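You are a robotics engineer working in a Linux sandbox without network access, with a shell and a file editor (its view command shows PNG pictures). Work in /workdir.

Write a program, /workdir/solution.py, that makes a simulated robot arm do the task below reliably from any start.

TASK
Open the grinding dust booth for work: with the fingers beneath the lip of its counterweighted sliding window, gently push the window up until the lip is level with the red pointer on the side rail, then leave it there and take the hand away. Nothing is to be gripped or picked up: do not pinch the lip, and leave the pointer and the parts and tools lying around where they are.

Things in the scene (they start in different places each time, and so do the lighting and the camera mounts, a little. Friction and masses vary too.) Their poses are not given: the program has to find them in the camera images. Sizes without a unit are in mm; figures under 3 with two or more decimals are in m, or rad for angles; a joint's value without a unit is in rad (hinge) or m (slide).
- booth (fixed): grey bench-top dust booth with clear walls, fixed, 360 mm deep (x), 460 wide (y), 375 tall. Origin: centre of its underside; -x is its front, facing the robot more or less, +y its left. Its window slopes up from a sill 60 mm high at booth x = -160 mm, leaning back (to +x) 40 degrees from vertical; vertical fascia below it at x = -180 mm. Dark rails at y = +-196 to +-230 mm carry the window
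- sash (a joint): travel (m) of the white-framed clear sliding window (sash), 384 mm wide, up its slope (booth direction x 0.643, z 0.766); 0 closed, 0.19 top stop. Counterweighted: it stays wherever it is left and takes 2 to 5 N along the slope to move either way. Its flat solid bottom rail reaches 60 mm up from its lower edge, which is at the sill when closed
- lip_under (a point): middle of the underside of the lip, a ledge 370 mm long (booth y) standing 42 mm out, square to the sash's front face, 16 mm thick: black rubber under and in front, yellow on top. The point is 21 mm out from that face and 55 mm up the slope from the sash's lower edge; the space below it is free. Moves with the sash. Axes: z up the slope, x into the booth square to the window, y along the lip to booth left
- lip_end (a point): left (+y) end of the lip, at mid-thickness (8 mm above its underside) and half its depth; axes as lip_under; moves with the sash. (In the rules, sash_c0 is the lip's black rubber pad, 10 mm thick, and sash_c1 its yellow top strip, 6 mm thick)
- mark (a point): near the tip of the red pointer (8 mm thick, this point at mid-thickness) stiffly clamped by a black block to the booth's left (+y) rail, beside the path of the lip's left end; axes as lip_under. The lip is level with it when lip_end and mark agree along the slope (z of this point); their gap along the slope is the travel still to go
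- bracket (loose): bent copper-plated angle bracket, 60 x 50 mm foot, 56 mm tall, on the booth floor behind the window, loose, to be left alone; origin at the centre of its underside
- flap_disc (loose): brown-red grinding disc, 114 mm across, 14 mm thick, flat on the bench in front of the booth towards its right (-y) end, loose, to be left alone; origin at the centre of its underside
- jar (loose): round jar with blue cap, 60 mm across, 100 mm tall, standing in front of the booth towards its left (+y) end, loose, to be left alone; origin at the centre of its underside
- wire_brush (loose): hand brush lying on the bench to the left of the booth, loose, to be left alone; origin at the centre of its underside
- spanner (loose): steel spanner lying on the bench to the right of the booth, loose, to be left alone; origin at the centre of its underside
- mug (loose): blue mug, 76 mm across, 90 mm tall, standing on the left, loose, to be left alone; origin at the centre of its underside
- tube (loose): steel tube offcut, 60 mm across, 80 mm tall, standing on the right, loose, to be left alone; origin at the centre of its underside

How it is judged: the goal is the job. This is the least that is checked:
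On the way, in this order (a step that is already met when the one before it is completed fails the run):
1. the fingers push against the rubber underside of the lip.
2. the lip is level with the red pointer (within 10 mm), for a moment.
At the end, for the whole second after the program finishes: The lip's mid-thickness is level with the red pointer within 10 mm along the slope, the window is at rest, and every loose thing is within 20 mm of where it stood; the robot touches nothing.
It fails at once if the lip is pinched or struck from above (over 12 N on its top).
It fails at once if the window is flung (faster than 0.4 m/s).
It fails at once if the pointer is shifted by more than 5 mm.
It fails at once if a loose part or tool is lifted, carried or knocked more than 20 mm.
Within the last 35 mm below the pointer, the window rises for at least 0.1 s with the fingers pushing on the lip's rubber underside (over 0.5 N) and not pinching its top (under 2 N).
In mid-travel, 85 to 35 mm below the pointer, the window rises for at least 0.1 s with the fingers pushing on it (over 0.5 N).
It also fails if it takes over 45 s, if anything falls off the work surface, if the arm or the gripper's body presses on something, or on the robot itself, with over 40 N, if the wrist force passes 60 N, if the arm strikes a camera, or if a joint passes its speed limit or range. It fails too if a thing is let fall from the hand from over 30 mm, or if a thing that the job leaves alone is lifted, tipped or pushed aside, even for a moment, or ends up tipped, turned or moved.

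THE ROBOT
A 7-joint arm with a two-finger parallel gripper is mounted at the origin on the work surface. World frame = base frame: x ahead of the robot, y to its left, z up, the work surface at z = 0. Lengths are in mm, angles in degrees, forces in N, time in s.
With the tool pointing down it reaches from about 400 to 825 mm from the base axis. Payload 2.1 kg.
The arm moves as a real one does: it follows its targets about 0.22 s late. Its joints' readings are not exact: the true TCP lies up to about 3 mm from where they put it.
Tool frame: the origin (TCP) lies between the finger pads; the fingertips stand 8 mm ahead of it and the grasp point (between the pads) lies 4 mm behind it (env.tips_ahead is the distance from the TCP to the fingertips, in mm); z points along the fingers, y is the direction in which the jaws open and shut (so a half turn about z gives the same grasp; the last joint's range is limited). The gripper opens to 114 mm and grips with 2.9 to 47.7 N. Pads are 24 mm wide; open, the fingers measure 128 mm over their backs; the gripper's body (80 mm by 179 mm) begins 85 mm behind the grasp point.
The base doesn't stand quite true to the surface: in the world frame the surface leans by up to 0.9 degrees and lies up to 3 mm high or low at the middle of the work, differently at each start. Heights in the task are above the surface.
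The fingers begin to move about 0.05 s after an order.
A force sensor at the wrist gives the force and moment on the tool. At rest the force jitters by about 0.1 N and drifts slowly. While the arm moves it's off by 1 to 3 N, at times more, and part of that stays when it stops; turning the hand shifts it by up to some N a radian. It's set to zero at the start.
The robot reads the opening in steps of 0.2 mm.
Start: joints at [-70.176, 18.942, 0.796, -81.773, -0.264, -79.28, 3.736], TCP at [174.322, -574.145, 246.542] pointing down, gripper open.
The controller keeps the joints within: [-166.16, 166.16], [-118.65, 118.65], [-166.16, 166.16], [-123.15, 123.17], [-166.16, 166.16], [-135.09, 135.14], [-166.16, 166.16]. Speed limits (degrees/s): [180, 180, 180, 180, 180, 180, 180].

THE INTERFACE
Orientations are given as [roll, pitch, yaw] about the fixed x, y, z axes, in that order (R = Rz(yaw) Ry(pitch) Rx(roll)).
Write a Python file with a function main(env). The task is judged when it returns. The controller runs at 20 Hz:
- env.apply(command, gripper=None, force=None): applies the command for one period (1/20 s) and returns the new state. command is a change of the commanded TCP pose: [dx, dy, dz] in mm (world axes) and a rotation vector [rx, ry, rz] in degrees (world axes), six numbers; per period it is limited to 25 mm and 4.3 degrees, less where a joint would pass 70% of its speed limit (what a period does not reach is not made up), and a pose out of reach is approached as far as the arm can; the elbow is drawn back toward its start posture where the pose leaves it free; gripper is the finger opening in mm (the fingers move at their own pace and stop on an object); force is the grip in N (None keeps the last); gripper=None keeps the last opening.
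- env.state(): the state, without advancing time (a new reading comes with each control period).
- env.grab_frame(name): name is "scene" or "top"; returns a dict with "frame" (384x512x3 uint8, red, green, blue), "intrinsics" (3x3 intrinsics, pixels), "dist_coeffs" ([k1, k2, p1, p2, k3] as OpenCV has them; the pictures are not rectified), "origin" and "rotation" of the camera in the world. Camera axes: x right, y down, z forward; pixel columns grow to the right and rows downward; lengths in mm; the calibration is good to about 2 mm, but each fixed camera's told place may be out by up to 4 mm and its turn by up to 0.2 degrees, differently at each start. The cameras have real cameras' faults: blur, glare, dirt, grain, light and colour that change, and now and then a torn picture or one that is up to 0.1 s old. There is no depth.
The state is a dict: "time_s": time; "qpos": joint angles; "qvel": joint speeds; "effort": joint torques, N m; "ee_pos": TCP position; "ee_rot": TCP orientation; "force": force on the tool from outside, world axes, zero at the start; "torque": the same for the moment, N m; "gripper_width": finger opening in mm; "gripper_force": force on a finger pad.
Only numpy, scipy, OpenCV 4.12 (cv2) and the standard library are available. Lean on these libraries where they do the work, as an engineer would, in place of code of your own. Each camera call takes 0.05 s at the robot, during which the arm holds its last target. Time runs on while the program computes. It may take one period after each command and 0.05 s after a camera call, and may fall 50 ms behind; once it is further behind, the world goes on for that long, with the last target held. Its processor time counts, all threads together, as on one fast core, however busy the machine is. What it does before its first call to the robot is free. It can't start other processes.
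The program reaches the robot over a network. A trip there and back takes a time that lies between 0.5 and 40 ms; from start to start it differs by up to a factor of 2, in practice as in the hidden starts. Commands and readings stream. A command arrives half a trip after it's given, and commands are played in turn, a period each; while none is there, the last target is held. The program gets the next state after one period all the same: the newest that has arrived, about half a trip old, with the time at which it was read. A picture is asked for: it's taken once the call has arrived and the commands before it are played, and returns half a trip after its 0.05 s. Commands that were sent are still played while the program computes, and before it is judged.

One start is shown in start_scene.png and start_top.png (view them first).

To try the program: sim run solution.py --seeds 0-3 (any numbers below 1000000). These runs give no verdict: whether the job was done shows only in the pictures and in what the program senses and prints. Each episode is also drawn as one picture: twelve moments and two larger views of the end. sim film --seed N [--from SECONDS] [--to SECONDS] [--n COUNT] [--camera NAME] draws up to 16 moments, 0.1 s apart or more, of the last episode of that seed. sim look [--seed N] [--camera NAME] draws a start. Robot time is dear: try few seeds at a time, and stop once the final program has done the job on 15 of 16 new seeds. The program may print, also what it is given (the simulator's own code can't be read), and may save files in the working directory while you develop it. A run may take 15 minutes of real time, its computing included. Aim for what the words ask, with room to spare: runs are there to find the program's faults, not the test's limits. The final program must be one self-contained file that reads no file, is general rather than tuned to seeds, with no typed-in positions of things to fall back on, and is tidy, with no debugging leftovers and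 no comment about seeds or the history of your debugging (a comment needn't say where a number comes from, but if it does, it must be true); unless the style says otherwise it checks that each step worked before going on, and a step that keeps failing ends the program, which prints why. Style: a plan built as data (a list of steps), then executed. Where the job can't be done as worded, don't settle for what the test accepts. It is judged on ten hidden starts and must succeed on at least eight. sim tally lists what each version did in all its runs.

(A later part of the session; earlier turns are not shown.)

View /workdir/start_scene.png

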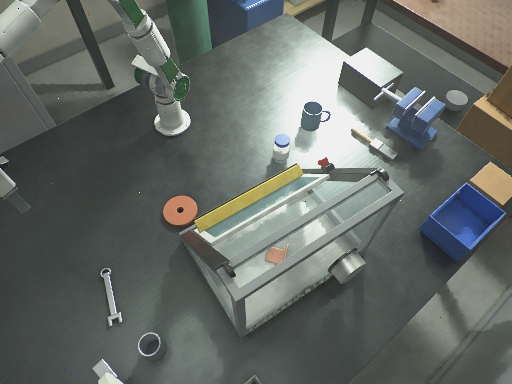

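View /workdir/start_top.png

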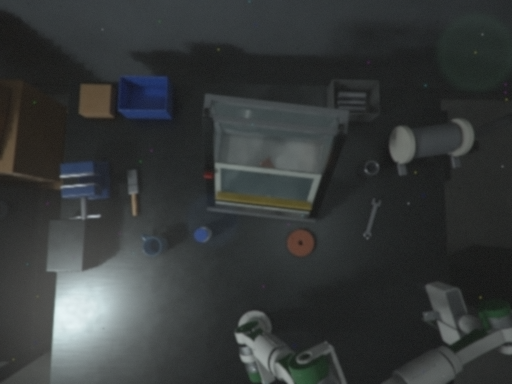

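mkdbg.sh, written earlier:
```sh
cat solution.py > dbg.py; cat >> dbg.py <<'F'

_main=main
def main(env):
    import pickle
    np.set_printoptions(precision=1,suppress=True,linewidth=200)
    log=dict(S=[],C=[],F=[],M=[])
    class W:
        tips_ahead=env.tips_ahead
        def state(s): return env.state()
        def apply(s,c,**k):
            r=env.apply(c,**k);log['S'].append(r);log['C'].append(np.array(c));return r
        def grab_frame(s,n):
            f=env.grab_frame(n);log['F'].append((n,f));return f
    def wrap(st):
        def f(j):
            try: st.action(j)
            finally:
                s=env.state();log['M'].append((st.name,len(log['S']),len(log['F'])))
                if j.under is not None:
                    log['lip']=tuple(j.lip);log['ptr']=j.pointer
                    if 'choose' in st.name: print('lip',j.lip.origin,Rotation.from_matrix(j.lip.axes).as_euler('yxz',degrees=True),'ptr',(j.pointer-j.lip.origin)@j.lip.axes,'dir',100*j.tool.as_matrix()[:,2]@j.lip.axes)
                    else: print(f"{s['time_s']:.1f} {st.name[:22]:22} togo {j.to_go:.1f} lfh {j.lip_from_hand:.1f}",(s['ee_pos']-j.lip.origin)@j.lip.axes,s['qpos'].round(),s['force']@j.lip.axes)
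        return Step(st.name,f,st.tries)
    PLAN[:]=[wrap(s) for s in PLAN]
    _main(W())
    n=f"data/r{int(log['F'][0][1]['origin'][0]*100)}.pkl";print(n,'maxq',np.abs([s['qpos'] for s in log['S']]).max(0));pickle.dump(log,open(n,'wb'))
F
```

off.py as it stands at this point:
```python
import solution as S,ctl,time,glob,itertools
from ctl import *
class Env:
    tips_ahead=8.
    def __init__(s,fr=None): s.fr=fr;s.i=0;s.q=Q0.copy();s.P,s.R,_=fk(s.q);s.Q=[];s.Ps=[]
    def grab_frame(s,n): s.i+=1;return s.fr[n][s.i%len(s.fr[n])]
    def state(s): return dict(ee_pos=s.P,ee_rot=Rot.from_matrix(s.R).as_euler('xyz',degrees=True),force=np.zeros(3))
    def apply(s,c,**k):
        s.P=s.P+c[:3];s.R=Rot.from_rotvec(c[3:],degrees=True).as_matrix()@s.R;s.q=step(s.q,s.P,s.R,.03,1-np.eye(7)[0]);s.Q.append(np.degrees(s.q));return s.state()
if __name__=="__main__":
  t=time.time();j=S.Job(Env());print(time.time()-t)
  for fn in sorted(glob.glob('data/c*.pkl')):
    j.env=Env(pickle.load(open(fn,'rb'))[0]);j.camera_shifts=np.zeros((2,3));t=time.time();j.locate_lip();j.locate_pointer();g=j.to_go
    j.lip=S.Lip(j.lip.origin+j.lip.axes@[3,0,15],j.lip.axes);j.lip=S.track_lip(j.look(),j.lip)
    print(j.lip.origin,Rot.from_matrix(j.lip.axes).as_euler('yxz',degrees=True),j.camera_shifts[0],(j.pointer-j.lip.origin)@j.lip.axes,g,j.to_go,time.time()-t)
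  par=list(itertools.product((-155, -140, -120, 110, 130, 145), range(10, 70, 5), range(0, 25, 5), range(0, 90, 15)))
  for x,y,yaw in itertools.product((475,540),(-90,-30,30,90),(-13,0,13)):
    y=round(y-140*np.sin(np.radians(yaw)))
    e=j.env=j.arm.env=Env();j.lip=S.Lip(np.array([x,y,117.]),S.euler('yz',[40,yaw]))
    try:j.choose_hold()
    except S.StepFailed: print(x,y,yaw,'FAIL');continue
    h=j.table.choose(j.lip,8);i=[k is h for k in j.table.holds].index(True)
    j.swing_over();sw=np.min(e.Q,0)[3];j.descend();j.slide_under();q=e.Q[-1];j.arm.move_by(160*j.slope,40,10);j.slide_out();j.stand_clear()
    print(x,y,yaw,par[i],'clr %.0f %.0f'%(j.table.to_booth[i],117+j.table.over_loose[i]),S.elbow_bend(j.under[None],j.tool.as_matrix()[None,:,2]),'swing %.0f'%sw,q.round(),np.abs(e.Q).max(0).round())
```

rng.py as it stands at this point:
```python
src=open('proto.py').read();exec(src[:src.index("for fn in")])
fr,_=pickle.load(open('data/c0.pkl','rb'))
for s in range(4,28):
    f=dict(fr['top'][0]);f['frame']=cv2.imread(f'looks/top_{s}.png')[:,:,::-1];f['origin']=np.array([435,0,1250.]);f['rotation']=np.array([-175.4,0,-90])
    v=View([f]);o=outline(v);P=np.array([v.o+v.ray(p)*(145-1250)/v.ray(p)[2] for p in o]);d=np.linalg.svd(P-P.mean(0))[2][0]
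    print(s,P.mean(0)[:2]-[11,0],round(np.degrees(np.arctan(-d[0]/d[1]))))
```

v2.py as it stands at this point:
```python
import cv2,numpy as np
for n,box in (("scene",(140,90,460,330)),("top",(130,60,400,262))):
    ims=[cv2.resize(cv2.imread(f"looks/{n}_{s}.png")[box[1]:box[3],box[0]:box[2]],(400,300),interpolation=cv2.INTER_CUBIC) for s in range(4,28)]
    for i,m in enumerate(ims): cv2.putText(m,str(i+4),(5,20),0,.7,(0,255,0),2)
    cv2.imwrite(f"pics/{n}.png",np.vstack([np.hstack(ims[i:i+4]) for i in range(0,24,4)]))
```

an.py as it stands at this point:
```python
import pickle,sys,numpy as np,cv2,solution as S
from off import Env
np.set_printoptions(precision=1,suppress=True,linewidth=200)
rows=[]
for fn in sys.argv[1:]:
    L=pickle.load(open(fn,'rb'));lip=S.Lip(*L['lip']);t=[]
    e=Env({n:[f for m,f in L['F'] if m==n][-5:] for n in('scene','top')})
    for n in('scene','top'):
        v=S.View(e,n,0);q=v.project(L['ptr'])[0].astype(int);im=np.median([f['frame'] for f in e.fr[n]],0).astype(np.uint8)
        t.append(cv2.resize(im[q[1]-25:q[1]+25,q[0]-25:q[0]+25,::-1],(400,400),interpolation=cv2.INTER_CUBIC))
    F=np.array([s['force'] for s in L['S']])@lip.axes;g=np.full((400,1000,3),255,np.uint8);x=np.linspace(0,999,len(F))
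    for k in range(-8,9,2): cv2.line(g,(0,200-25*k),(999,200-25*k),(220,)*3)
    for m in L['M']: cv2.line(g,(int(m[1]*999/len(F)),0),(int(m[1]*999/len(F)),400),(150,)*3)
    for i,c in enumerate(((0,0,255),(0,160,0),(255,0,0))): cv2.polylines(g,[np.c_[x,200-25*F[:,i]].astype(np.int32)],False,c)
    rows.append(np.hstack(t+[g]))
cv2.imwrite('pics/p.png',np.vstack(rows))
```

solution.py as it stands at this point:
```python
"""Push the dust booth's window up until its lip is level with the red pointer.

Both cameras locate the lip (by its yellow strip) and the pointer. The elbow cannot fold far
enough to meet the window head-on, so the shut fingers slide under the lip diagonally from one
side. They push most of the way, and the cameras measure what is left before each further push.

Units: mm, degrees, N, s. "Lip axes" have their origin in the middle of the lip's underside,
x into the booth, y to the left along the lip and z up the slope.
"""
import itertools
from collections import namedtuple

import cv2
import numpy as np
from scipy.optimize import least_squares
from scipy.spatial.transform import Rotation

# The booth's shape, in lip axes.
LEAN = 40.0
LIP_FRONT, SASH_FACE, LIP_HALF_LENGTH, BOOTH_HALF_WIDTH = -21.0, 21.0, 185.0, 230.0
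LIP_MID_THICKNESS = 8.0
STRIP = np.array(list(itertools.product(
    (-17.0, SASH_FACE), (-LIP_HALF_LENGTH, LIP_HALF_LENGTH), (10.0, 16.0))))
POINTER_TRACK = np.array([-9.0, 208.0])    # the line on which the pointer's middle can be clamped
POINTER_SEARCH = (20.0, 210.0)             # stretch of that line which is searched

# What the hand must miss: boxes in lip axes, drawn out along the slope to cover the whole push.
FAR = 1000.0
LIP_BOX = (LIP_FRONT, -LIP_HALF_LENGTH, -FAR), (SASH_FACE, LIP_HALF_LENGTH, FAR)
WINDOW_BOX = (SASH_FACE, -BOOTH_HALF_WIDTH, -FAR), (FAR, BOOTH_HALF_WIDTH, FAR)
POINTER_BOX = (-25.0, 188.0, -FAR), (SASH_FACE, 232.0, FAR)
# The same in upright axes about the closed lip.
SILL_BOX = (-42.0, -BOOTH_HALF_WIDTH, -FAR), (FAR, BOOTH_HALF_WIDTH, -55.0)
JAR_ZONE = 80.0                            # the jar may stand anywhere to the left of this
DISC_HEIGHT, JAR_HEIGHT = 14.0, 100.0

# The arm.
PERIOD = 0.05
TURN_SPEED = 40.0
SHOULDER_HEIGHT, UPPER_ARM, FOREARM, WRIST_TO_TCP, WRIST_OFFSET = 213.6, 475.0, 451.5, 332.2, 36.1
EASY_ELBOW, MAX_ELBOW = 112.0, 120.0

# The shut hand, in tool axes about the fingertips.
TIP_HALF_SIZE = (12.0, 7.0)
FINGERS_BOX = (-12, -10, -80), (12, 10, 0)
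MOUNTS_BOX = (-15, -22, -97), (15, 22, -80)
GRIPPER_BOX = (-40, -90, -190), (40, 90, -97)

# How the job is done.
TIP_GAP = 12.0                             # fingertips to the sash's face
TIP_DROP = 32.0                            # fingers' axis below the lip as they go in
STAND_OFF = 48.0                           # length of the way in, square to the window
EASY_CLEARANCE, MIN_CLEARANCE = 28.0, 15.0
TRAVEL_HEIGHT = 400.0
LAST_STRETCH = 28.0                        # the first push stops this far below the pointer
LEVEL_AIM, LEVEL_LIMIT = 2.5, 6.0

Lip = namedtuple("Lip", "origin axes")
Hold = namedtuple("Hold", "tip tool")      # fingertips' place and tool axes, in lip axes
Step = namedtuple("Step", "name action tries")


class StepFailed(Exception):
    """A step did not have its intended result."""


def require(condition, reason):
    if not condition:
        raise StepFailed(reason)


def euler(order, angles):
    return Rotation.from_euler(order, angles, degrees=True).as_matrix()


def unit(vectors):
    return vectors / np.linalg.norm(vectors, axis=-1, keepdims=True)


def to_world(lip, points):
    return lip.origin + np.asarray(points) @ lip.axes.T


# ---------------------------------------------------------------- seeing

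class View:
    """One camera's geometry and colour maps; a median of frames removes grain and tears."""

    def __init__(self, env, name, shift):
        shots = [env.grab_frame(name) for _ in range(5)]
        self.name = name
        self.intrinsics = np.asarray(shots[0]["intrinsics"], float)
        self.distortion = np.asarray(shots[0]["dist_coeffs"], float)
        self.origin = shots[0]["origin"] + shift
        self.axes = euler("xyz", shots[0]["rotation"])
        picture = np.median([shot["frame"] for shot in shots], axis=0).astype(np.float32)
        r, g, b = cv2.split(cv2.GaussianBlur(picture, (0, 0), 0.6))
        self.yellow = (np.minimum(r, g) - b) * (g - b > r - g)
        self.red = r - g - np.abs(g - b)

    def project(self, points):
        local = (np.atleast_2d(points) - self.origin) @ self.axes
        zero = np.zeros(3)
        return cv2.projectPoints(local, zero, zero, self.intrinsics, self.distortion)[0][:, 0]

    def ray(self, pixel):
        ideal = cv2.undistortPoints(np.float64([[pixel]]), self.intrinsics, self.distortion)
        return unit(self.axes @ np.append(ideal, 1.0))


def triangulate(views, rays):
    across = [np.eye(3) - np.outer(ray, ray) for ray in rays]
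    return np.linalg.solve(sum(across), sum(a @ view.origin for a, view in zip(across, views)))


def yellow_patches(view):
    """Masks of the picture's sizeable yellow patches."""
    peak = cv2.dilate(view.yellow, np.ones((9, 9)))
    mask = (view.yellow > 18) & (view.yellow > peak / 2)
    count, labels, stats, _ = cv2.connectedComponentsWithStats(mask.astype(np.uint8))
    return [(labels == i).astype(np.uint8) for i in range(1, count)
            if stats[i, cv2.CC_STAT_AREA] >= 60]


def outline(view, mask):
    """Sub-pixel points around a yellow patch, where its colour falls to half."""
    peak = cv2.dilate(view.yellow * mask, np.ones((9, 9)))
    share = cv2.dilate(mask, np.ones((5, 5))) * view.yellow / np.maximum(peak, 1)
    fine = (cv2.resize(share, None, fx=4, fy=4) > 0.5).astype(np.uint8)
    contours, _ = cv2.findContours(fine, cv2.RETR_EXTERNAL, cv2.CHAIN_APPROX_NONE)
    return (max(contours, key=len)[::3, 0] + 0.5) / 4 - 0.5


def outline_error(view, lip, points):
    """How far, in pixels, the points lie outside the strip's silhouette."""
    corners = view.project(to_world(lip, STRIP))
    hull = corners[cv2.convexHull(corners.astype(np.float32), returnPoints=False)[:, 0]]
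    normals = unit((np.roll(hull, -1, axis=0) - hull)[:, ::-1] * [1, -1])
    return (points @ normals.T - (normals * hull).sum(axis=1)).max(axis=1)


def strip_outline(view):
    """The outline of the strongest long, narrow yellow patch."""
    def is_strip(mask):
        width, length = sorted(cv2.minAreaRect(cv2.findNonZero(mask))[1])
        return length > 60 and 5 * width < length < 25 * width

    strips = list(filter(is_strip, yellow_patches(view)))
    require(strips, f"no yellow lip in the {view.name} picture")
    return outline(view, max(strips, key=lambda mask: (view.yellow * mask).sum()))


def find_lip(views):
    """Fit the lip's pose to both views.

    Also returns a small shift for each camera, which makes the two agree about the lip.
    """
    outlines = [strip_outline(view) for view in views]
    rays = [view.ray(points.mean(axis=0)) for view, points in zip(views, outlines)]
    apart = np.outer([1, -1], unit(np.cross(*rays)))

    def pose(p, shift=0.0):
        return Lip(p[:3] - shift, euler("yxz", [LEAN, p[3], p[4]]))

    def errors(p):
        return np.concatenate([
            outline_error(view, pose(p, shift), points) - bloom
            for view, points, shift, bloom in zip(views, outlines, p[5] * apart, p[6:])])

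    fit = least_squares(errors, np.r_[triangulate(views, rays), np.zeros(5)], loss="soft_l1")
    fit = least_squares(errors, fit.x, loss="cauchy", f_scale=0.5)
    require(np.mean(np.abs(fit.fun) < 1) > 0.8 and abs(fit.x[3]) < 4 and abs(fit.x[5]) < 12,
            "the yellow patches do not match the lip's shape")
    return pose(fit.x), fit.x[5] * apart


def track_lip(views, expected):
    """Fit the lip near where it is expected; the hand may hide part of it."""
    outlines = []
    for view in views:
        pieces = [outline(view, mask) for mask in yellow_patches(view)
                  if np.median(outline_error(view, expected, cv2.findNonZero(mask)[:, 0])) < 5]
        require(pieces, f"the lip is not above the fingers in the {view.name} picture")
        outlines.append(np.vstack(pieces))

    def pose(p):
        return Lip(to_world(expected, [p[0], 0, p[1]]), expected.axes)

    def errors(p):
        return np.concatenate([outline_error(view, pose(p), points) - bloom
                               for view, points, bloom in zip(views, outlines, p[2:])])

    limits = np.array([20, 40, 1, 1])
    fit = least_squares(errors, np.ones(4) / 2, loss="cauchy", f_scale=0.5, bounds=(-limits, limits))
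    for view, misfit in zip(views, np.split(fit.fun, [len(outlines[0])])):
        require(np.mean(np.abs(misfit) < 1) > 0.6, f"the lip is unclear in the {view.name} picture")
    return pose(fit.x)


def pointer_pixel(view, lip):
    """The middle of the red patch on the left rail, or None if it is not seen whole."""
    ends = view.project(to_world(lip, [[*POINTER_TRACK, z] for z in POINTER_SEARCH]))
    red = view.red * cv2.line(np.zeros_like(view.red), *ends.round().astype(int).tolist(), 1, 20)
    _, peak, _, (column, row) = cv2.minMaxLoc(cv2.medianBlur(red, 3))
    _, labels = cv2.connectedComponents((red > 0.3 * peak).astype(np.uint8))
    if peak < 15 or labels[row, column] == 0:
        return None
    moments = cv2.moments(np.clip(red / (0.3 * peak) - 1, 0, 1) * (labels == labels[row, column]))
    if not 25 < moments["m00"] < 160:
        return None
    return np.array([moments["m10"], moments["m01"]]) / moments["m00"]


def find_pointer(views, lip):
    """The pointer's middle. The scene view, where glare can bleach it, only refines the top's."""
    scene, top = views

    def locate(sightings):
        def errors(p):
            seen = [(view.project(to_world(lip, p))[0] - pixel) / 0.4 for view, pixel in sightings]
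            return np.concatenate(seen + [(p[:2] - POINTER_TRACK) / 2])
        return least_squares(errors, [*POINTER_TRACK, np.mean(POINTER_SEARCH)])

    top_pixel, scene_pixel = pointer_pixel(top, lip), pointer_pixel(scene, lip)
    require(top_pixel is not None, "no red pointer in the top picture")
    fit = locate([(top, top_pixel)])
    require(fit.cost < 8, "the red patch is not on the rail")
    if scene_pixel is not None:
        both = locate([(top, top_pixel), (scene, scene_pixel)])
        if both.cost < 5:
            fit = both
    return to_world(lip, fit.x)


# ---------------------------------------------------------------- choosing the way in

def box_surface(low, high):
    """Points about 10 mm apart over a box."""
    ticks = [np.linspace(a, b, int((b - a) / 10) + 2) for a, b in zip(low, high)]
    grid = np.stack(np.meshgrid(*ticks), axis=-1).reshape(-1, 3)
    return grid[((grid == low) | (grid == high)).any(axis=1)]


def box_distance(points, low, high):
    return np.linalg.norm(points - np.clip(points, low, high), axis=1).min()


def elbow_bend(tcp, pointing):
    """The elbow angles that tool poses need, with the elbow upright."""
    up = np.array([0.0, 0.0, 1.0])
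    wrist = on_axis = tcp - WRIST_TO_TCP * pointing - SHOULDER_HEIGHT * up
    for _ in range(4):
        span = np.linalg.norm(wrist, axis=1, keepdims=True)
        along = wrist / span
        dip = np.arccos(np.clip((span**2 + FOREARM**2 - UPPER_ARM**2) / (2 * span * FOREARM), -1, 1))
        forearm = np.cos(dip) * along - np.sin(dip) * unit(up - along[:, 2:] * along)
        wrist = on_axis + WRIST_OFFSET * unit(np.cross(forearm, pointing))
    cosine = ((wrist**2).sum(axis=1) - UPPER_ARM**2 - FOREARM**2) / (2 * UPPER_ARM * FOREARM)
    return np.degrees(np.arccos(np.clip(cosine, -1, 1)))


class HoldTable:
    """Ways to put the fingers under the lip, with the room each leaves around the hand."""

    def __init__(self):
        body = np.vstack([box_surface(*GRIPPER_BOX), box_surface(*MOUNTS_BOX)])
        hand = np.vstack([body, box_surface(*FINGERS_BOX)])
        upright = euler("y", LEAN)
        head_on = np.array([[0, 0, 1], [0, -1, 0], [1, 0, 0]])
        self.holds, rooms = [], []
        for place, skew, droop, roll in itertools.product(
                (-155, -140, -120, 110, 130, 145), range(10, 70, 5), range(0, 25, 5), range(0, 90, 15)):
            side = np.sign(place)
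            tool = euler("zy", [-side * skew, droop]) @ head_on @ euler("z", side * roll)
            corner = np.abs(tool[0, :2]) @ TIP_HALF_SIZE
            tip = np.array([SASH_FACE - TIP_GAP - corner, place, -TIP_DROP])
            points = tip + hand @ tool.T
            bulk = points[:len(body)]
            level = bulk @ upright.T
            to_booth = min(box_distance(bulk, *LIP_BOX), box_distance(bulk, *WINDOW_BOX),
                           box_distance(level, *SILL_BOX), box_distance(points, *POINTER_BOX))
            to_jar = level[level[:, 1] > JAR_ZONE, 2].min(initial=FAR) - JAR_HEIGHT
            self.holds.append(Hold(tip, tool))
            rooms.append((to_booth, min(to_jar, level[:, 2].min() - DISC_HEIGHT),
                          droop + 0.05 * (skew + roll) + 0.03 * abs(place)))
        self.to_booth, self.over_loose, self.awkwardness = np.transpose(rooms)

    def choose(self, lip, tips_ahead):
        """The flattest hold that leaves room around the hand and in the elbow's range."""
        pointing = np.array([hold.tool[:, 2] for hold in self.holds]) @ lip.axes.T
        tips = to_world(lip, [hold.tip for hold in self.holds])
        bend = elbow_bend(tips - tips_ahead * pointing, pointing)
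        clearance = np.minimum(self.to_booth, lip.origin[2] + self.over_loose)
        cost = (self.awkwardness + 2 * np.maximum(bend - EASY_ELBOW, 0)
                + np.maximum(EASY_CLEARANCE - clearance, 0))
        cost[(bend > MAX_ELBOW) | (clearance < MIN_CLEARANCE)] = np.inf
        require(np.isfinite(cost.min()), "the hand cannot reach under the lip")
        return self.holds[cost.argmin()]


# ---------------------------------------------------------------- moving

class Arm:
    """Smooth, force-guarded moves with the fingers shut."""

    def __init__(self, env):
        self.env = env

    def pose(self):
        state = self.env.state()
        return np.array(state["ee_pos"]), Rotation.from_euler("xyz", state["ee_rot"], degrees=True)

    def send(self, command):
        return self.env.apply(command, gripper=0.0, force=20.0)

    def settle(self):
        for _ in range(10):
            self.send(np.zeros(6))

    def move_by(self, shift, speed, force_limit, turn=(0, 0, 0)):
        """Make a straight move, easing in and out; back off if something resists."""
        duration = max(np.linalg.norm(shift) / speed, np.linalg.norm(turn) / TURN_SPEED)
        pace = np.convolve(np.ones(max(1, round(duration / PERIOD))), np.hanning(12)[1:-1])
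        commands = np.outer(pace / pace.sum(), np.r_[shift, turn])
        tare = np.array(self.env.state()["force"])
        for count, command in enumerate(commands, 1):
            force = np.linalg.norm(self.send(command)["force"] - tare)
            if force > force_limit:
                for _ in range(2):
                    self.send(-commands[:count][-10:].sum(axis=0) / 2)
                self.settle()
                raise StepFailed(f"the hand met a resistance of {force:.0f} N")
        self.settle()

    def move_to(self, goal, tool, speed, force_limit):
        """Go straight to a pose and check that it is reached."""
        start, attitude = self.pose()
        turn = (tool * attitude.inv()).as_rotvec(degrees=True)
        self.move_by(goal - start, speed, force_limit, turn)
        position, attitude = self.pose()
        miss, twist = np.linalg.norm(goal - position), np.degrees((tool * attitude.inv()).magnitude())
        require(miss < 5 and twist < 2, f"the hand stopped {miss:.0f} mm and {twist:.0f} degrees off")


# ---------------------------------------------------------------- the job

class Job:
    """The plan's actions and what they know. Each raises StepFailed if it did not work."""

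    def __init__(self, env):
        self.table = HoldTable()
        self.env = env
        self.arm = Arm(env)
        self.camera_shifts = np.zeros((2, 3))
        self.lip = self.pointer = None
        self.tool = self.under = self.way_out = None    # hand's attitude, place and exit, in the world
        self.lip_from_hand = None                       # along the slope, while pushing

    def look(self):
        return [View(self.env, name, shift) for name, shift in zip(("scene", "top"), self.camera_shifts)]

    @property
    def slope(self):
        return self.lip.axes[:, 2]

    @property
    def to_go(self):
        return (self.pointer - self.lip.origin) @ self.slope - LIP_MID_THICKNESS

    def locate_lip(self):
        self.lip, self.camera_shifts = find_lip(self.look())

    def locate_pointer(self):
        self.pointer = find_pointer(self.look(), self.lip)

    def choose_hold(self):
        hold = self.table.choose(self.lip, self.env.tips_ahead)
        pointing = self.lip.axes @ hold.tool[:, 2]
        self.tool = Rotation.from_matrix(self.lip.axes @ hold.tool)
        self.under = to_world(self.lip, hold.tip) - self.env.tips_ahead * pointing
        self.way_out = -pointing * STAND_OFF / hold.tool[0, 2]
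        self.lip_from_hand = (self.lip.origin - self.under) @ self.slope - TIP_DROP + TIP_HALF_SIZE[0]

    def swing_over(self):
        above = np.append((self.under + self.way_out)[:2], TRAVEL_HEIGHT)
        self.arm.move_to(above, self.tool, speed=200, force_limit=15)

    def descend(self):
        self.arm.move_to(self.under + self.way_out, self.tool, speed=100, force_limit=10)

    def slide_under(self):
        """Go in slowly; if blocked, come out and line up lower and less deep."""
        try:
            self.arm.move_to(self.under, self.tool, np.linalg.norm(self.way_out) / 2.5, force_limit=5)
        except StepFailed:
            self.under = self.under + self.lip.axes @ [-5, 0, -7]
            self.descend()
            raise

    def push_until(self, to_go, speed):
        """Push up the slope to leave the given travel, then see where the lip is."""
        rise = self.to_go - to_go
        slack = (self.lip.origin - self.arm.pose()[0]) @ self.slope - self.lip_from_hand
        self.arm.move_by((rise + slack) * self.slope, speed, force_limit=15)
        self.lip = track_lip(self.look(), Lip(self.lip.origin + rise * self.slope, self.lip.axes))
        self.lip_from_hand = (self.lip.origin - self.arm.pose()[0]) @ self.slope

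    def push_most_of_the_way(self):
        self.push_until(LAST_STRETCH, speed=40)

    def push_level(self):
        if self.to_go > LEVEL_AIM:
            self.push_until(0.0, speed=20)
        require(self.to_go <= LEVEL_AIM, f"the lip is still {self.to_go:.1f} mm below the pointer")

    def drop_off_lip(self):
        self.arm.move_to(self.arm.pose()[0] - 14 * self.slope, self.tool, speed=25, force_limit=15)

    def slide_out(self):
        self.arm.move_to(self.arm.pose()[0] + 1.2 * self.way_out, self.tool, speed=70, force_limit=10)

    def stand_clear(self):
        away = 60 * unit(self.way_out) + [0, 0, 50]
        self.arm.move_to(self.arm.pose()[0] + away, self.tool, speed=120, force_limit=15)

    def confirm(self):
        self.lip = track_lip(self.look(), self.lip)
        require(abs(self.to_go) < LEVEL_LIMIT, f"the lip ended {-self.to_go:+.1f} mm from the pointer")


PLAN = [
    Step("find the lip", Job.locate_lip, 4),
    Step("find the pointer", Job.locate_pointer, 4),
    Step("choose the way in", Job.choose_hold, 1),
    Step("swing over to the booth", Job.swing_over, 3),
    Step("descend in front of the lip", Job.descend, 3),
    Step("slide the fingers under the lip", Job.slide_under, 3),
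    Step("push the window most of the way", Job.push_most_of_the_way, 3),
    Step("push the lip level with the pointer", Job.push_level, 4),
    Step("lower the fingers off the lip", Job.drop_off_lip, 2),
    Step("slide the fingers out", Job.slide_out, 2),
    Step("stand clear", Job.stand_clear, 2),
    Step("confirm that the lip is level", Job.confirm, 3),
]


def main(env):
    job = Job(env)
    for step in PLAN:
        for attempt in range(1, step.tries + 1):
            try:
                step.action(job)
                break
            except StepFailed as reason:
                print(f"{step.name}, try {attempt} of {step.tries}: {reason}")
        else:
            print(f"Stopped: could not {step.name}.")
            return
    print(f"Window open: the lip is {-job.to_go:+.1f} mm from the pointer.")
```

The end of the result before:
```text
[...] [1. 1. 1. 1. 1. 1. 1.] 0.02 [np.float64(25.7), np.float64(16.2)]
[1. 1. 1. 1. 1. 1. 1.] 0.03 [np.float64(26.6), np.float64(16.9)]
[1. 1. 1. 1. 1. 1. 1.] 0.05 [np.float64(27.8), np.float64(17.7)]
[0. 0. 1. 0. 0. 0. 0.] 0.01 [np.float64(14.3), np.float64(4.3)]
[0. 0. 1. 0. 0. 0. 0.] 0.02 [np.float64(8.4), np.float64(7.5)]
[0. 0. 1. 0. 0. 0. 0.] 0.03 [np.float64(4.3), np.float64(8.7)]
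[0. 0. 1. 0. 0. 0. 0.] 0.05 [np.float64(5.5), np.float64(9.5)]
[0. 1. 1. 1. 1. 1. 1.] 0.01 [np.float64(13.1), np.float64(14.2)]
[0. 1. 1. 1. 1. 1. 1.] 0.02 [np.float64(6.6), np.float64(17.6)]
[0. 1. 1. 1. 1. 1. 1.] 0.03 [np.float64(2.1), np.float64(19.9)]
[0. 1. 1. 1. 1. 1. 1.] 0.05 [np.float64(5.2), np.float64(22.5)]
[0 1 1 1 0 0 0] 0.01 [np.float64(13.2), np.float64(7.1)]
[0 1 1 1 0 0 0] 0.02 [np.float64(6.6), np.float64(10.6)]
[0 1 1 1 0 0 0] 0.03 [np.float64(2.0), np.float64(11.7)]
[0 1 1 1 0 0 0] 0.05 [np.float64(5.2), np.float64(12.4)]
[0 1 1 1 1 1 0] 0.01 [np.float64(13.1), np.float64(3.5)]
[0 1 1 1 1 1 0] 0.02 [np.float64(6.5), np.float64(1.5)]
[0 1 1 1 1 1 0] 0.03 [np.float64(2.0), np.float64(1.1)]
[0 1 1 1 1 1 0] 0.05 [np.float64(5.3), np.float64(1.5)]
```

```bash
cd /workdir; sed -i 's/1-np.eye(7)\[0\]/np.array([0,1,1,1,1,1,0])/' off.py; python3 off.py | tail -24
```

```text
475 -59 -13 (-155, 55, 0, 0) clr 36 34 [111.9] swing -95 [ -74.   33.   14. -114.   57.  -78. -110.] [ 81.  33.  16. 114.  60. 108. 110.]
475 -90 0 (-140, 35, 0, 0) clr 33 63 [111.8] swing -94 [ -66.   27.   10. -113.   58.  -69. -110.] [ 75.  27.  12. 113.  59.  97. 110.]
475 -121 13 (-120, 20, 0, 0) clr 40 82 [110.9] swing -94 [ -61.   24.    9. -112.   58.  -63. -113.] [ 72.  24.  10. 112.  58.  90. 113.]
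475 1 -13 (-155, 65, 0, 15) clr 31 36 [112.7] swing -96 [ -71.   36.   16. -115.   56.  -81. -126.] [ 84.  36.  20. 115.  61. 113. 126.]
475 -30 0 (-140, 45, 0, 0) clr 30 48 [111.7] swing -95 [ -64.   29.   12. -114.   57.  -74. -110.] [ 76.  29.  14. 114.  59. 103. 110.]
475 -61 13 (-120, 30, 0, 0) clr 32 69 [110.1] swing -94 [ -59.   26.   11. -112.   56.  -68. -111.] [ 73.  26.  12. 112.  57.  96. 111.]
475 61 -13 (-155, 65, 0, 15) clr 31 36 [119.9] swing -103 [ -65.   33.   13. -122.   61.  -79. -131.] [ 81.  33.  15. 122.  66. 112. 131.]
475 30 0 (-155, 55, 0, 0) clr 36 34 [109.8] swing -94 [ -63.   33.   15. -112.   55.  -78. -109.] [ 78.  33.  18. 112.  59. 108. 109.]
475 -1 13 (-140, 35, 0, 0) clr 33 63 [110.4] swing -95 [ -56.   27.   11. -112.   56.  -70. -110.] [ 73.  27.  13. 112.  57.  98. 110.]
475 121 -13 (130, 20, 10, 15) clr 23 23 [113.8] swing -121 [ -63.  -51.  111. -120.    4.  -44.   88.] [ 73.  51. 112. 121.  28.  87.  96.]
475 90 0 (-155, 65, 0, 15) clr 31 36 [109.6] swing -95 [ -59.   37.   18. -112.   54.  -82. -124.] [ 80.  38.  22. 112.  60. 113. 124.]
475 59 13 (-140, 45, 0, 0) clr 30 48 [109.3] swing -95 [ -53.   31.   13. -111.   55.  -74. -109.] [ 74.  31.  15. 111.  58. 103. 109.]
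540 -59 -13 (-155, 50, 0, 0) clr 40 41 [110.7] swing -96 [ -67.   31.   14. -113.   63.  -71. -107.] [ 76.  31.  16. 113.  63.  98. 107.]
540 -90 0 (-140, 30, 0, 0) clr 35 69 [110.2] swing -95 [ -60.   26.   10. -112.   63.  -61. -107.] [ 72.  26.  12. 112.  63.  87. 107.]
540 -121 13 (-120, 15, 0, 0) clr 43 88 [109.] swing -95 [ -55.   25.    9. -110.   63.  -55. -110.] [ 70.  25.  11. 110.  63.  80. 110.]
540 1 -13 (-155, 60, 0, 15) clr 34 43 [110.9] swing -97 [ -65.   34.   16. -113.   62.  -75. -123.] [ 78.  34.  19. 113.  64. 104. 123.]
540 -30 0 (-140, 40, 0, 0) clr 32 56 [109.6] swing -95 [ -58.   29.   12. -112.   62.  -67. -107.] [ 73.  29.  14. 112.  62.  93. 107.]
540 -61 13 (-120, 20, 0, 0) clr 40 82 [111.5] swing -97 [ -51.   24.    8. -113.   64.  -57. -110.] [ 70.  24.  10. 113.  64.  82. 110.]
540 61 -13 (-155, 65, 0, 15) clr 31 36 [114.1] swing -100 [ -61.   35.   16. -117.   64.  -76. -126.] [ 78.  35.  19. 117.  67. 106. 126.]
540 30 0 (-140, 50, 0, 0) clr 28 41 [108.7] swing -95 [ -56.   32.   15. -111.   61.  -72. -106.] [ 74.  32.  17. 111.  62.  99. 106.]
540 -1 13 (-120, 30, 0, 0) clr 32 69 [110.] swing -96 [ -49.   26.   11. -112.   62.  -62. -108.] [ 71.  26.  12. 112.  62.  88. 108.]
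540 121 -13 (130, 15, 10, 15) clr 31 31 [111.6] swing -118 [  55.   26.   -8. -110.  -52.  -52.  118.] [ 70.  29.  71. 118.  55.  88. 121.]
540 90 0 (-155, 55, 0, 0) clr 36 34 [109.6] swing -97 [ -53.   33.   16. -112.   62.  -73. -107.] [ 74.  33.  18. 112.  63. 100. 107.]
540 59 13 (-140, 35, 0, 0) clr 33 63 [109.5] swing -97 [ -47.   28.   12. -111.   62.  -64. -107.] [ 71.  28.  14. 111.  62.  90. 107.]
```

```bash
cd /workdir; python3 - <<'E'
s=open('solution.py').read()
s=s.replace('''    def swing_over(self):
''','''    def swing_half_way(self):
        """Rise on an arc about the base: a wrist that cuts the corner makes the elbow swivel out."""
        position, attitude = self.arm.pose()
        bearing = np.arctan2(self.under[1], self.under[0]) - np.arctan2(position[1], position[0])
        turn = Rotation.from_euler("z", bearing / 2)
        waypoint = np.append(turn.apply(position)[:2], TRAVEL_HEIGHT)
        self.arm.move_to(waypoint, turn * attitude, speed=250, force_limit=15, within=15)

    def swing_over(self):
''')
s=s.replace("self.arm.move_to(above, self.tool, speed=200, force_limit=15)","self.arm.move_to(above, self.tool, speed=250, force_limit=15, within=15)")
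s=s.replace("speed=120, force_limit=15)","speed=120, force_limit=15, within=15)")
s=s.replace("def move_to(self, goal, tool, speed, force_limit):","def move_to(self, goal, tool, speed, force_limit, within=5):").replace('''require(miss < 5 and twist < 2, f''','''require(miss < within and twist < 2,
                f''')
s=s.replace('''    Step("swing over''','''    Step("rise and swing half way", Job.swing_half_way, 2),
    Step("swing over''')
open('solution.py','w').write(s)
E
sed -i 's/j.swing_over();/j.swing_half_way();j.swing_over();/; s/(-90,-30,30,90),(-13,0,13)/(-90,30,50,70,110),(-13,-6,13)/' off.py; python3 off.py | tail -30
```

```text
475 -59 -13 (-155, 55, 0, 0) clr 36 34 [111.9] swing -94 [ -73.   33.   14. -114.   57.  -78. -110.] [ 80.  33.  16. 114.  60. 108. 110.]
475 -75 -6 (-140, 45, 0, 0) clr 30 48 [111.9] swing -94 [ -69.   29.   12. -114.   58.  -73. -110.] [ 73.  29.  14. 114.  60. 103. 110.]
475 -121 13 (-120, 20, 0, 0) clr 40 82 [110.9] swing -91 [ -61.   24.    9. -112.   58.  -63. -113.] [ 70.  24.  11. 112.  58.  99. 113.]
475 61 -13 (-155, 65, 0, 15) clr 31 36 [119.9] swing -102 [ -65.   33.   13. -122.   61.  -79. -131.] [ 75.  33.  15. 122.  66. 113. 131.]
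475 45 -6 (-155, 65, 0, 15) clr 31 36 [110.8] swing -93 [ -65.   37.   17. -113.   55.  -82. -125.] [ 74.  37.  21. 113.  60. 114. 125.]
475 -1 13 (-140, 35, 0, 0) clr 33 63 [110.4] swing -92 [ -56.   27.   11. -112.   56.  -70. -110.] [ 70.  27.  13. 112.  57.  99. 110.]
475 81 -13 (130, 25, 10, 30) clr 17 24 [114.6] swing -101 [  62.   26.  -10. -113.  -47.  -62.  135.] [ 70.  26.  43. 113.  49.  99. 137.]
475 65 -6 (-155, 65, 0, 15) clr 31 36 [113.1] swing -95 [ -63.   36.   16. -116.   56.  -81. -127.] [ 73.  36.  20. 116.  62. 114. 127.]
475 19 13 (-140, 40, 0, 0) clr 32 56 [108.9] swing -91 [ -56.   29.   13. -111.   55.  -73. -109.] [ 70.  29.  15. 111.  57. 102. 109.]
475 101 -13 (130, 25, 10, 30) clr 17 24 [112.2] swing -100 [  63.   28.  -11. -111.  -46.  -63.  135.] [ 70.  28.  42. 111.  48.  99. 137.]
475 85 -6 (-155, 65, 0, 15) clr 31 36 [115.3] swing -98 [ -61.   35.   15. -118.   58.  -80. -128.] [ 71.  35.  18. 118.  63. 113. 128.]
475 39 13 (-140, 40, 0, 0) clr 32 56 [111.] swing -93 [ -53.   28.   12. -113.   57.  -72. -110.] [ 70.  28.  13. 113.  58. 101. 110.]
475 141 -13 (130, 20, 10, 15) clr 23 23 [111.4] swing -99 [  65.   27.  -11. -110.  -46.  -60.  120.] [ 70.  27.  40. 110.  48.  99. 122.]
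475 125 -6 (-155, 65, 0, 15) clr 31 36 [119.5] swing -102 [ -57.   33.   13. -122.   62.  -78. -130.] [ 70.  33.  15. 122.  66. 112. 130.]
475 79 13 (-140, 45, 0, 0) clr 30 48 [111.3] swing -94 [ -51.   30.   12. -113.   57.  -74. -110.] [ 70.  30.  14. 113.  59. 102. 110.]
540 -59 -13 (-155, 50, 0, 0) clr 40 41 [110.7] swing -95 [ -67.   31.   14. -113.   63.  -71. -107.] [ 73.  31.  16. 113.  63.  99. 107.]
540 -75 -6 (-140, 40, 0, 0) clr 32 56 [110.4] swing -93 [ -63.   29.   12. -112.   63.  -66. -107.] [ 70.  29.  14. 112.  63.  99. 107.]
540 -121 13 (-120, 15, 0, 0) clr 43 88 [109.] swing -91 [ -55.   25.    9. -110.   63.  -55. -110.] [ 70.  25.  11. 110.  63.  99. 110.]
540 61 -13 (-155, 65, 0, 15) clr 31 36 [114.1] swing -98 [ -61.   35.   16. -117.   64.  -76. -126.] [ 72.  35.  19. 117.  67. 107. 126.]
540 45 -6 (-155, 55, 0, 0) clr 36 34 [111.6] swing -96 [ -58.   33.   15. -114.   63.  -73. -108.] [ 70.  33.  17. 114.  64. 101. 108.]
540 -1 13 (-120, 30, 0, 0) clr 32 69 [110.] swing -92 [ -49.   26.   10. -112.   62.  -62. -108.] [ 70.  26.  13. 112.  62.  99. 108.]
540 81 -13 (-155, 65, 0, 15) clr 31 36 [116.2] swing -101 [ -59.   34.   15. -118.   66.  -75. -127.] [ 71.  34.  17. 119.  68. 106. 127.]
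540 65 -6 (-155, 60, 0, 15) clr 34 43 [110.3] swing -95 [ -58.   35.   16. -113.   62.  -75. -123.] [ 70.  35.  19. 113.  64. 105. 123.]
540 19 13 (-120, 30, 0, 0) clr 32 69 [111.9] swing -94 [ -47.   25.    9. -113.   64.  -61. -108.] [ 70.  25.  13. 113.  64.  99. 108.]
540 101 -13 (130, 15, 10, 15) clr 31 31 [113.8] swing -98 [  56.   25.  -11. -112.  -52.  -50.  117.] [ 70.  25.  36. 113.  53.  99. 118.]
540 85 -6 (-155, 65, 0, 15) clr 31 36 [108.8] swing -93 [ -58.   37.   18. -112.   60.  -77. -123.] [ 70.  37.  22. 112.  63. 108. 123.]
540 39 13 (-140, 30, 0, 0) clr 35 69 [111.4] swing -94 [ -46.   26.   10. -113.   64.  -61. -108.] [ 70.  26.  13. 113.  64.  99. 108.]
540 141 -13 (130, 15, 5, 15) clr 35 25 [111.7] swing -99 [  62.   29.  -13. -110.  -55.  -52.  125.] [ 70.  29.  37. 111.  57.  99. 126.]
540 125 -6 (-155, 65, 0, 15) clr 31 36 [112.7] swing -98 [ -54.   36.   17. -115.   64.  -76. -125.] [ 70.  36.  19. 115.  67. 106. 125.]
540 79 13 (-140, 35, 0, 0) clr 33 63 [111.3] swing -94 [ -44.   27.   11. -113.   64.  -63. -107.] [ 70.  27.  14. 113.  64.  99. 107.]
```

```bash
cd /workdir; sed -i 's/112.0, 120.0/112.0, 118.0/; s/110, 130, 145)/105, 120, 135)/' solution.py off.py; python3 off.py | tail -30 | grep -v '(-1[24]0' | cut -c1-120; sh mkdbg.sh; sim run dbg.py --seeds 19; sim run dbg.py --seeds 12
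```

```text
475 -59 -13 (-155, 55, 0, 0) clr 36 34 [111.9] swing -94 [ -73.   33.   14. -114.   57.  -78. -110.] [ 80.  33.  16. 114
475 61 -13 (-155, 65, 15, 15) clr 31 30 [117.] swing -97 [ -62.   31.   13. -119.   57.  -79. -112.] [ 73.  31.  16. 119
475 45 -6 (-155, 65, 0, 15) clr 31 36 [110.8] swing -93 [ -65.   37.   17. -113.   55.  -82. -125.] [ 74.  37.  21. 113.
475 81 -13 (135, 25, 10, 30) clr 18 24 [113.9] swing -101 [  62.   27.  -10. -112.  -47.  -62.  135.] [ 70.  27.  42. 11
475 65 -6 (-155, 65, 0, 15) clr 31 36 [113.1] swing -95 [ -63.   36.   16. -116.   56.  -81. -127.] [ 73.  36.  20. 116.
475 101 -13 (135, 25, 10, 30) clr 18 24 [111.6] swing -100 [  64.   28.  -11. -110.  -45.  -63.  135.] [ 70.  28.  41. 1
475 85 -6 (-155, 65, 0, 15) clr 31 36 [115.3] swing -98 [ -61.   35.   15. -118.   58.  -80. -128.] [ 71.  35.  18. 118.
475 141 -13 (135, 20, 10, 15) clr 24 23 [110.7] swing -98 [  66.   28.  -11. -109.  -45.  -60.  120.] [ 70.  28.  39. 10
475 125 -6 (-155, 65, 10, 15) clr 33 31 [117.6] swing -99 [ -54.   32.   13. -120.   59.  -78. -117.] [ 70.  32.  16. 12
540 -59 -13 (-155, 50, 0, 0) clr 40 41 [110.7] swing -95 [ -67.   31.   14. -113.   63.  -71. -107.] [ 73.  31.  16. 113
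540 61 -13 (-155, 65, 0, 15) clr 31 36 [114.1] swing -98 [ -61.   35.   16. -117.   64.  -76. -126.] [ 72.  35.  19. 117
540 45 -6 (-155, 55, 0, 0) clr 36 34 [111.6] swing -96 [ -58.   33.   15. -114.   63.  -73. -108.] [ 70.  33.  17. 114. 
540 81 -13 (-155, 65, 0, 15) clr 31 36 [116.2] swing -101 [ -59.   34.   15. -118.   66.  -75. -127.] [ 71.  34.  17. 11
540 65 -6 (-155, 60, 0, 15) clr 34 43 [110.3] swing -95 [ -58.   35.   16. -113.   62.  -75. -123.] [ 70.  35.  19. 113.
540 101 -13 (135, 15, 10, 15) clr 31 31 [113.1] swing -98 [  57.   26.  -11. -111.  -51.  -50.  117.] [ 70.  26.  35. 11
540 85 -6 (-155, 65, 0, 15) clr 31 36 [108.8] swing -93 [ -58.   37.   18. -112.   60.  -77. -123.] [ 70.  37.  22. 112.
540 141 -13 (135, 15, 5, 15) clr 30 25 [111.1] swing -99 [  62.   30.  -13. -109.  -55.  -52.  125.] [ 70.  30.  37. 110
540 125 -6 (-155, 65, 0, 15) clr 31 36 [112.7] swing -98 [ -54.   36.   17. -115.   64.  -76. -125.] [ 70.  36.  19. 115
seed 19: ran (30.07 s)
  peaks (forces smoothed over 0.04 s; joint_speed as a share of its limit): {'wrist_N': 5.12, 'joint_speed': 0.33}
  printed:
    lip [526.3 112.3 136.2] [ 40.    0.2 -10.9] ptr [ -9.2 205.8 145.5] dir [ 90.6 -42.3   0. ]
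    4.7 rise and swing half wa togo 137.5 lfh 12.0 [-107.4 -344.2  262. ] [-32.  16.  16. -65.  -5. -99.   7.] [ 0.1  0.3 -0.2]
    7.8 swing over to the boot togo 137.5 lfh 12.0 [-213.2  159.2  164.8] [ 32.   9.  32. -96. -56. -95. 107.] [ 0.  -0.2 -0.6]
    11.3 descend in front of th togo 137.5 lfh 12.0 [-51.5 162.5 -33.9] [  60.   27.   -0. -109.  -57.  -72.  129.] [ 0.3  0.2 -0.1]
    14.8 slide the fingers unde togo 137.5 lfh 12.0 [ -2.5 139.  -31.8] [  65.   31.  -13. -109.  -55.  -63.  128.] [ 0.2  0.  -0.5]
    19.9 push the window most o togo 21.6 lfh 17.0 [ -2.3 139.  -17. ] [ 61.  29. -18. -98. -53. -64. 112.] [ 0.6  2.5 -3.1]
    22.8 push the lip level wit togo 0.7 lfh 16.6 [ -2.1 139.1 -16.6] [ 60.  29. -19. -95. -52. -64. 109.] [-1.3 -1.  -3.7]
    24.3 lower the fingers off  togo 0.7 lfh 16.6 [ -2.1 139.7 -31. ] [ 61.  29. -19. -97. -52. -64. 110.] [ 0.4  0.2 -0.3]
    26.2 slide the fingers out  togo 0.7 lfh 16.6 [-59.8 167.1 -31.6] [ 65.  26. -18. -95. -50. -71. 109.] [ 0.5  0.1 -0.3]
    27.9 stand clear            togo 0.7 lfh 16.6 [-146.   192.5    6.7] [ 69.  23. -17. -88. -48. -82. 104.] [0.3 0.2 0.1]
    28.8 confirm that the lip i togo 0.6 lfh 16.6 [-146.5  192.2    7.2] [ 69.  23. -17. -88. -48. -82. 104.] [ 0.3 -0.1 -0.2]
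    Window open: the lip is -0.6 mm from the pointer.
    data/r98395.pkl maxq [ 70.1  31.4  38.  109.1  57.2  99.2 129.5]
seed 19 drawn, picture: /workdir/pics/film_7_19.png
1 run
seed 12: stopped at 3.68 s: the program stopped with an error, or used up its computing time (3.68 s, 0.54 s of it while the program computed)
  peaks (forces smoothed over 0.04 s; joint_speed as a share of its limit): {'wrist_N': 0.22, 'joint_speed': 0.0}
  printed:
    Traceback (most recent call last):
      File "/workdir/dbg.py", line 495, in main
        n=f"data/r{int(log['F'][0][1]['origin'][0]*100)}.pkl";print(n,'maxq',np.abs([s['qpos'] for s in log['S']]).max(0));pickle.dump(log,open(n,'wb'))
                                                                             ~~~~~~~~~~~~~~~~~~~~~~~~~~~~~~~~~~~~~~~~~^^^
    ValueError: zero-size array to reduction operation maximum which has no identity
    find the lip, try 1 of 4: the yellow patches do not match the lip's shape
    find the lip, try 2 of 4: the yellow patches do not match the lip's shape
    find the lip, try 3 of 4: the yellow patches do not match the lip's shape
    find the lip, try 4 of 4: the yellow patches do not match the lip's shape
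    Stopped: could not find the lip.
1 run
```

```bash
cd /workdir; sed -i "s/for s in log\['S'\]\]/for s in log['S']+[env.state()]]/" mkdbg.sh; for s in $(seq 28 99); do for c in scene top; do p=$(sim look --seed $s --camera $c | awk '{print $2}'); mv $p looks/${c}_$s.png; done; done
cat > scr.py <<'E'
import solution as S,cv2,pickle,numpy as np
from off import Env
fr,_=pickle.load(open('data/c0.pkl','rb'));res=[]
for n in('scene','top'):
  r=[]
  for s in range(4,100):
    f=dict(fr[n][0]);im=cv2.imread(f'looks/{n}_{s}.png');f['frame']=im[:,:,::-1];v=S.View(Env({n:[f]}),n,0)
    try:
        o=S.strip_outline(v);ray=v.ray(o.mean(0));c=v.origin+ray*(140-v.origin[2])/ray[2]
        fit=S.least_squares(lambda p:S.outline_error(v,S.Lip(p[:3],S.euler('yz',[40,p[3]])),o)-p[4],np.r_[c,0,0],loss='soft_l1');e=fit.fun.std()+abs(fit.x[2]-135)/200+abs(fit.x[4]+.2)/2
    except S.StepFailed: e=9;o=np.array([[260.,190]])
    q=o.mean(0).astype(int)-[80,50];t=cv2.resize(im[q[1]:q[1]+100,q[0]:q[0]+160],None,fx=3,fy=3,interpolation=cv2.INTER_CUBIC)
    for p in o: cv2.circle(t,tuple(((p-q+.5)*3).astype(int)),0,(255,0,255))
    cv2.putText(t,f"{s} {e:.2f}",(5,20),0,.7,(0,255,0),2);r.append((e,t))
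  r.sort(key=lambda a:-a[0]);res+=[a[1] for a in r[:8]]
cv2.imwrite('pics/p.png',np.vstack([np.hstack(res[i:i+4]) for i in range(0,16,4)]))
E
python3 scr.py
```

View /workdir/pics/p.png

View /workdir/pics/film_7_19.png

```text
Traceback (most recent call last):
  File "/workdir/scr.py", line 12, in <module>
    q=o.mean(0).astype(int)-[80,50];t=cv2.resize(im[q[1]:q[1]+100,q[0]:q[0]+160],None,fx=3,fy=3,interpolation=cv2.INTER_CUBIC)
                                      ~~~~~~~~~~^^^^^^^^^^^^^^^^^^^^^^^^^^^^^^^^^^^^^^^^^^^^^^^^^^^^^^^^^^^^^^^^^^^^^^^^^^^^^^
cv2.error: OpenCV(4.12.0) /io/opencv/modules/imgproc/src/resize.cpp:4208: error: (-215:Assertion failed) !ssize.empty() in function 'resize'
```

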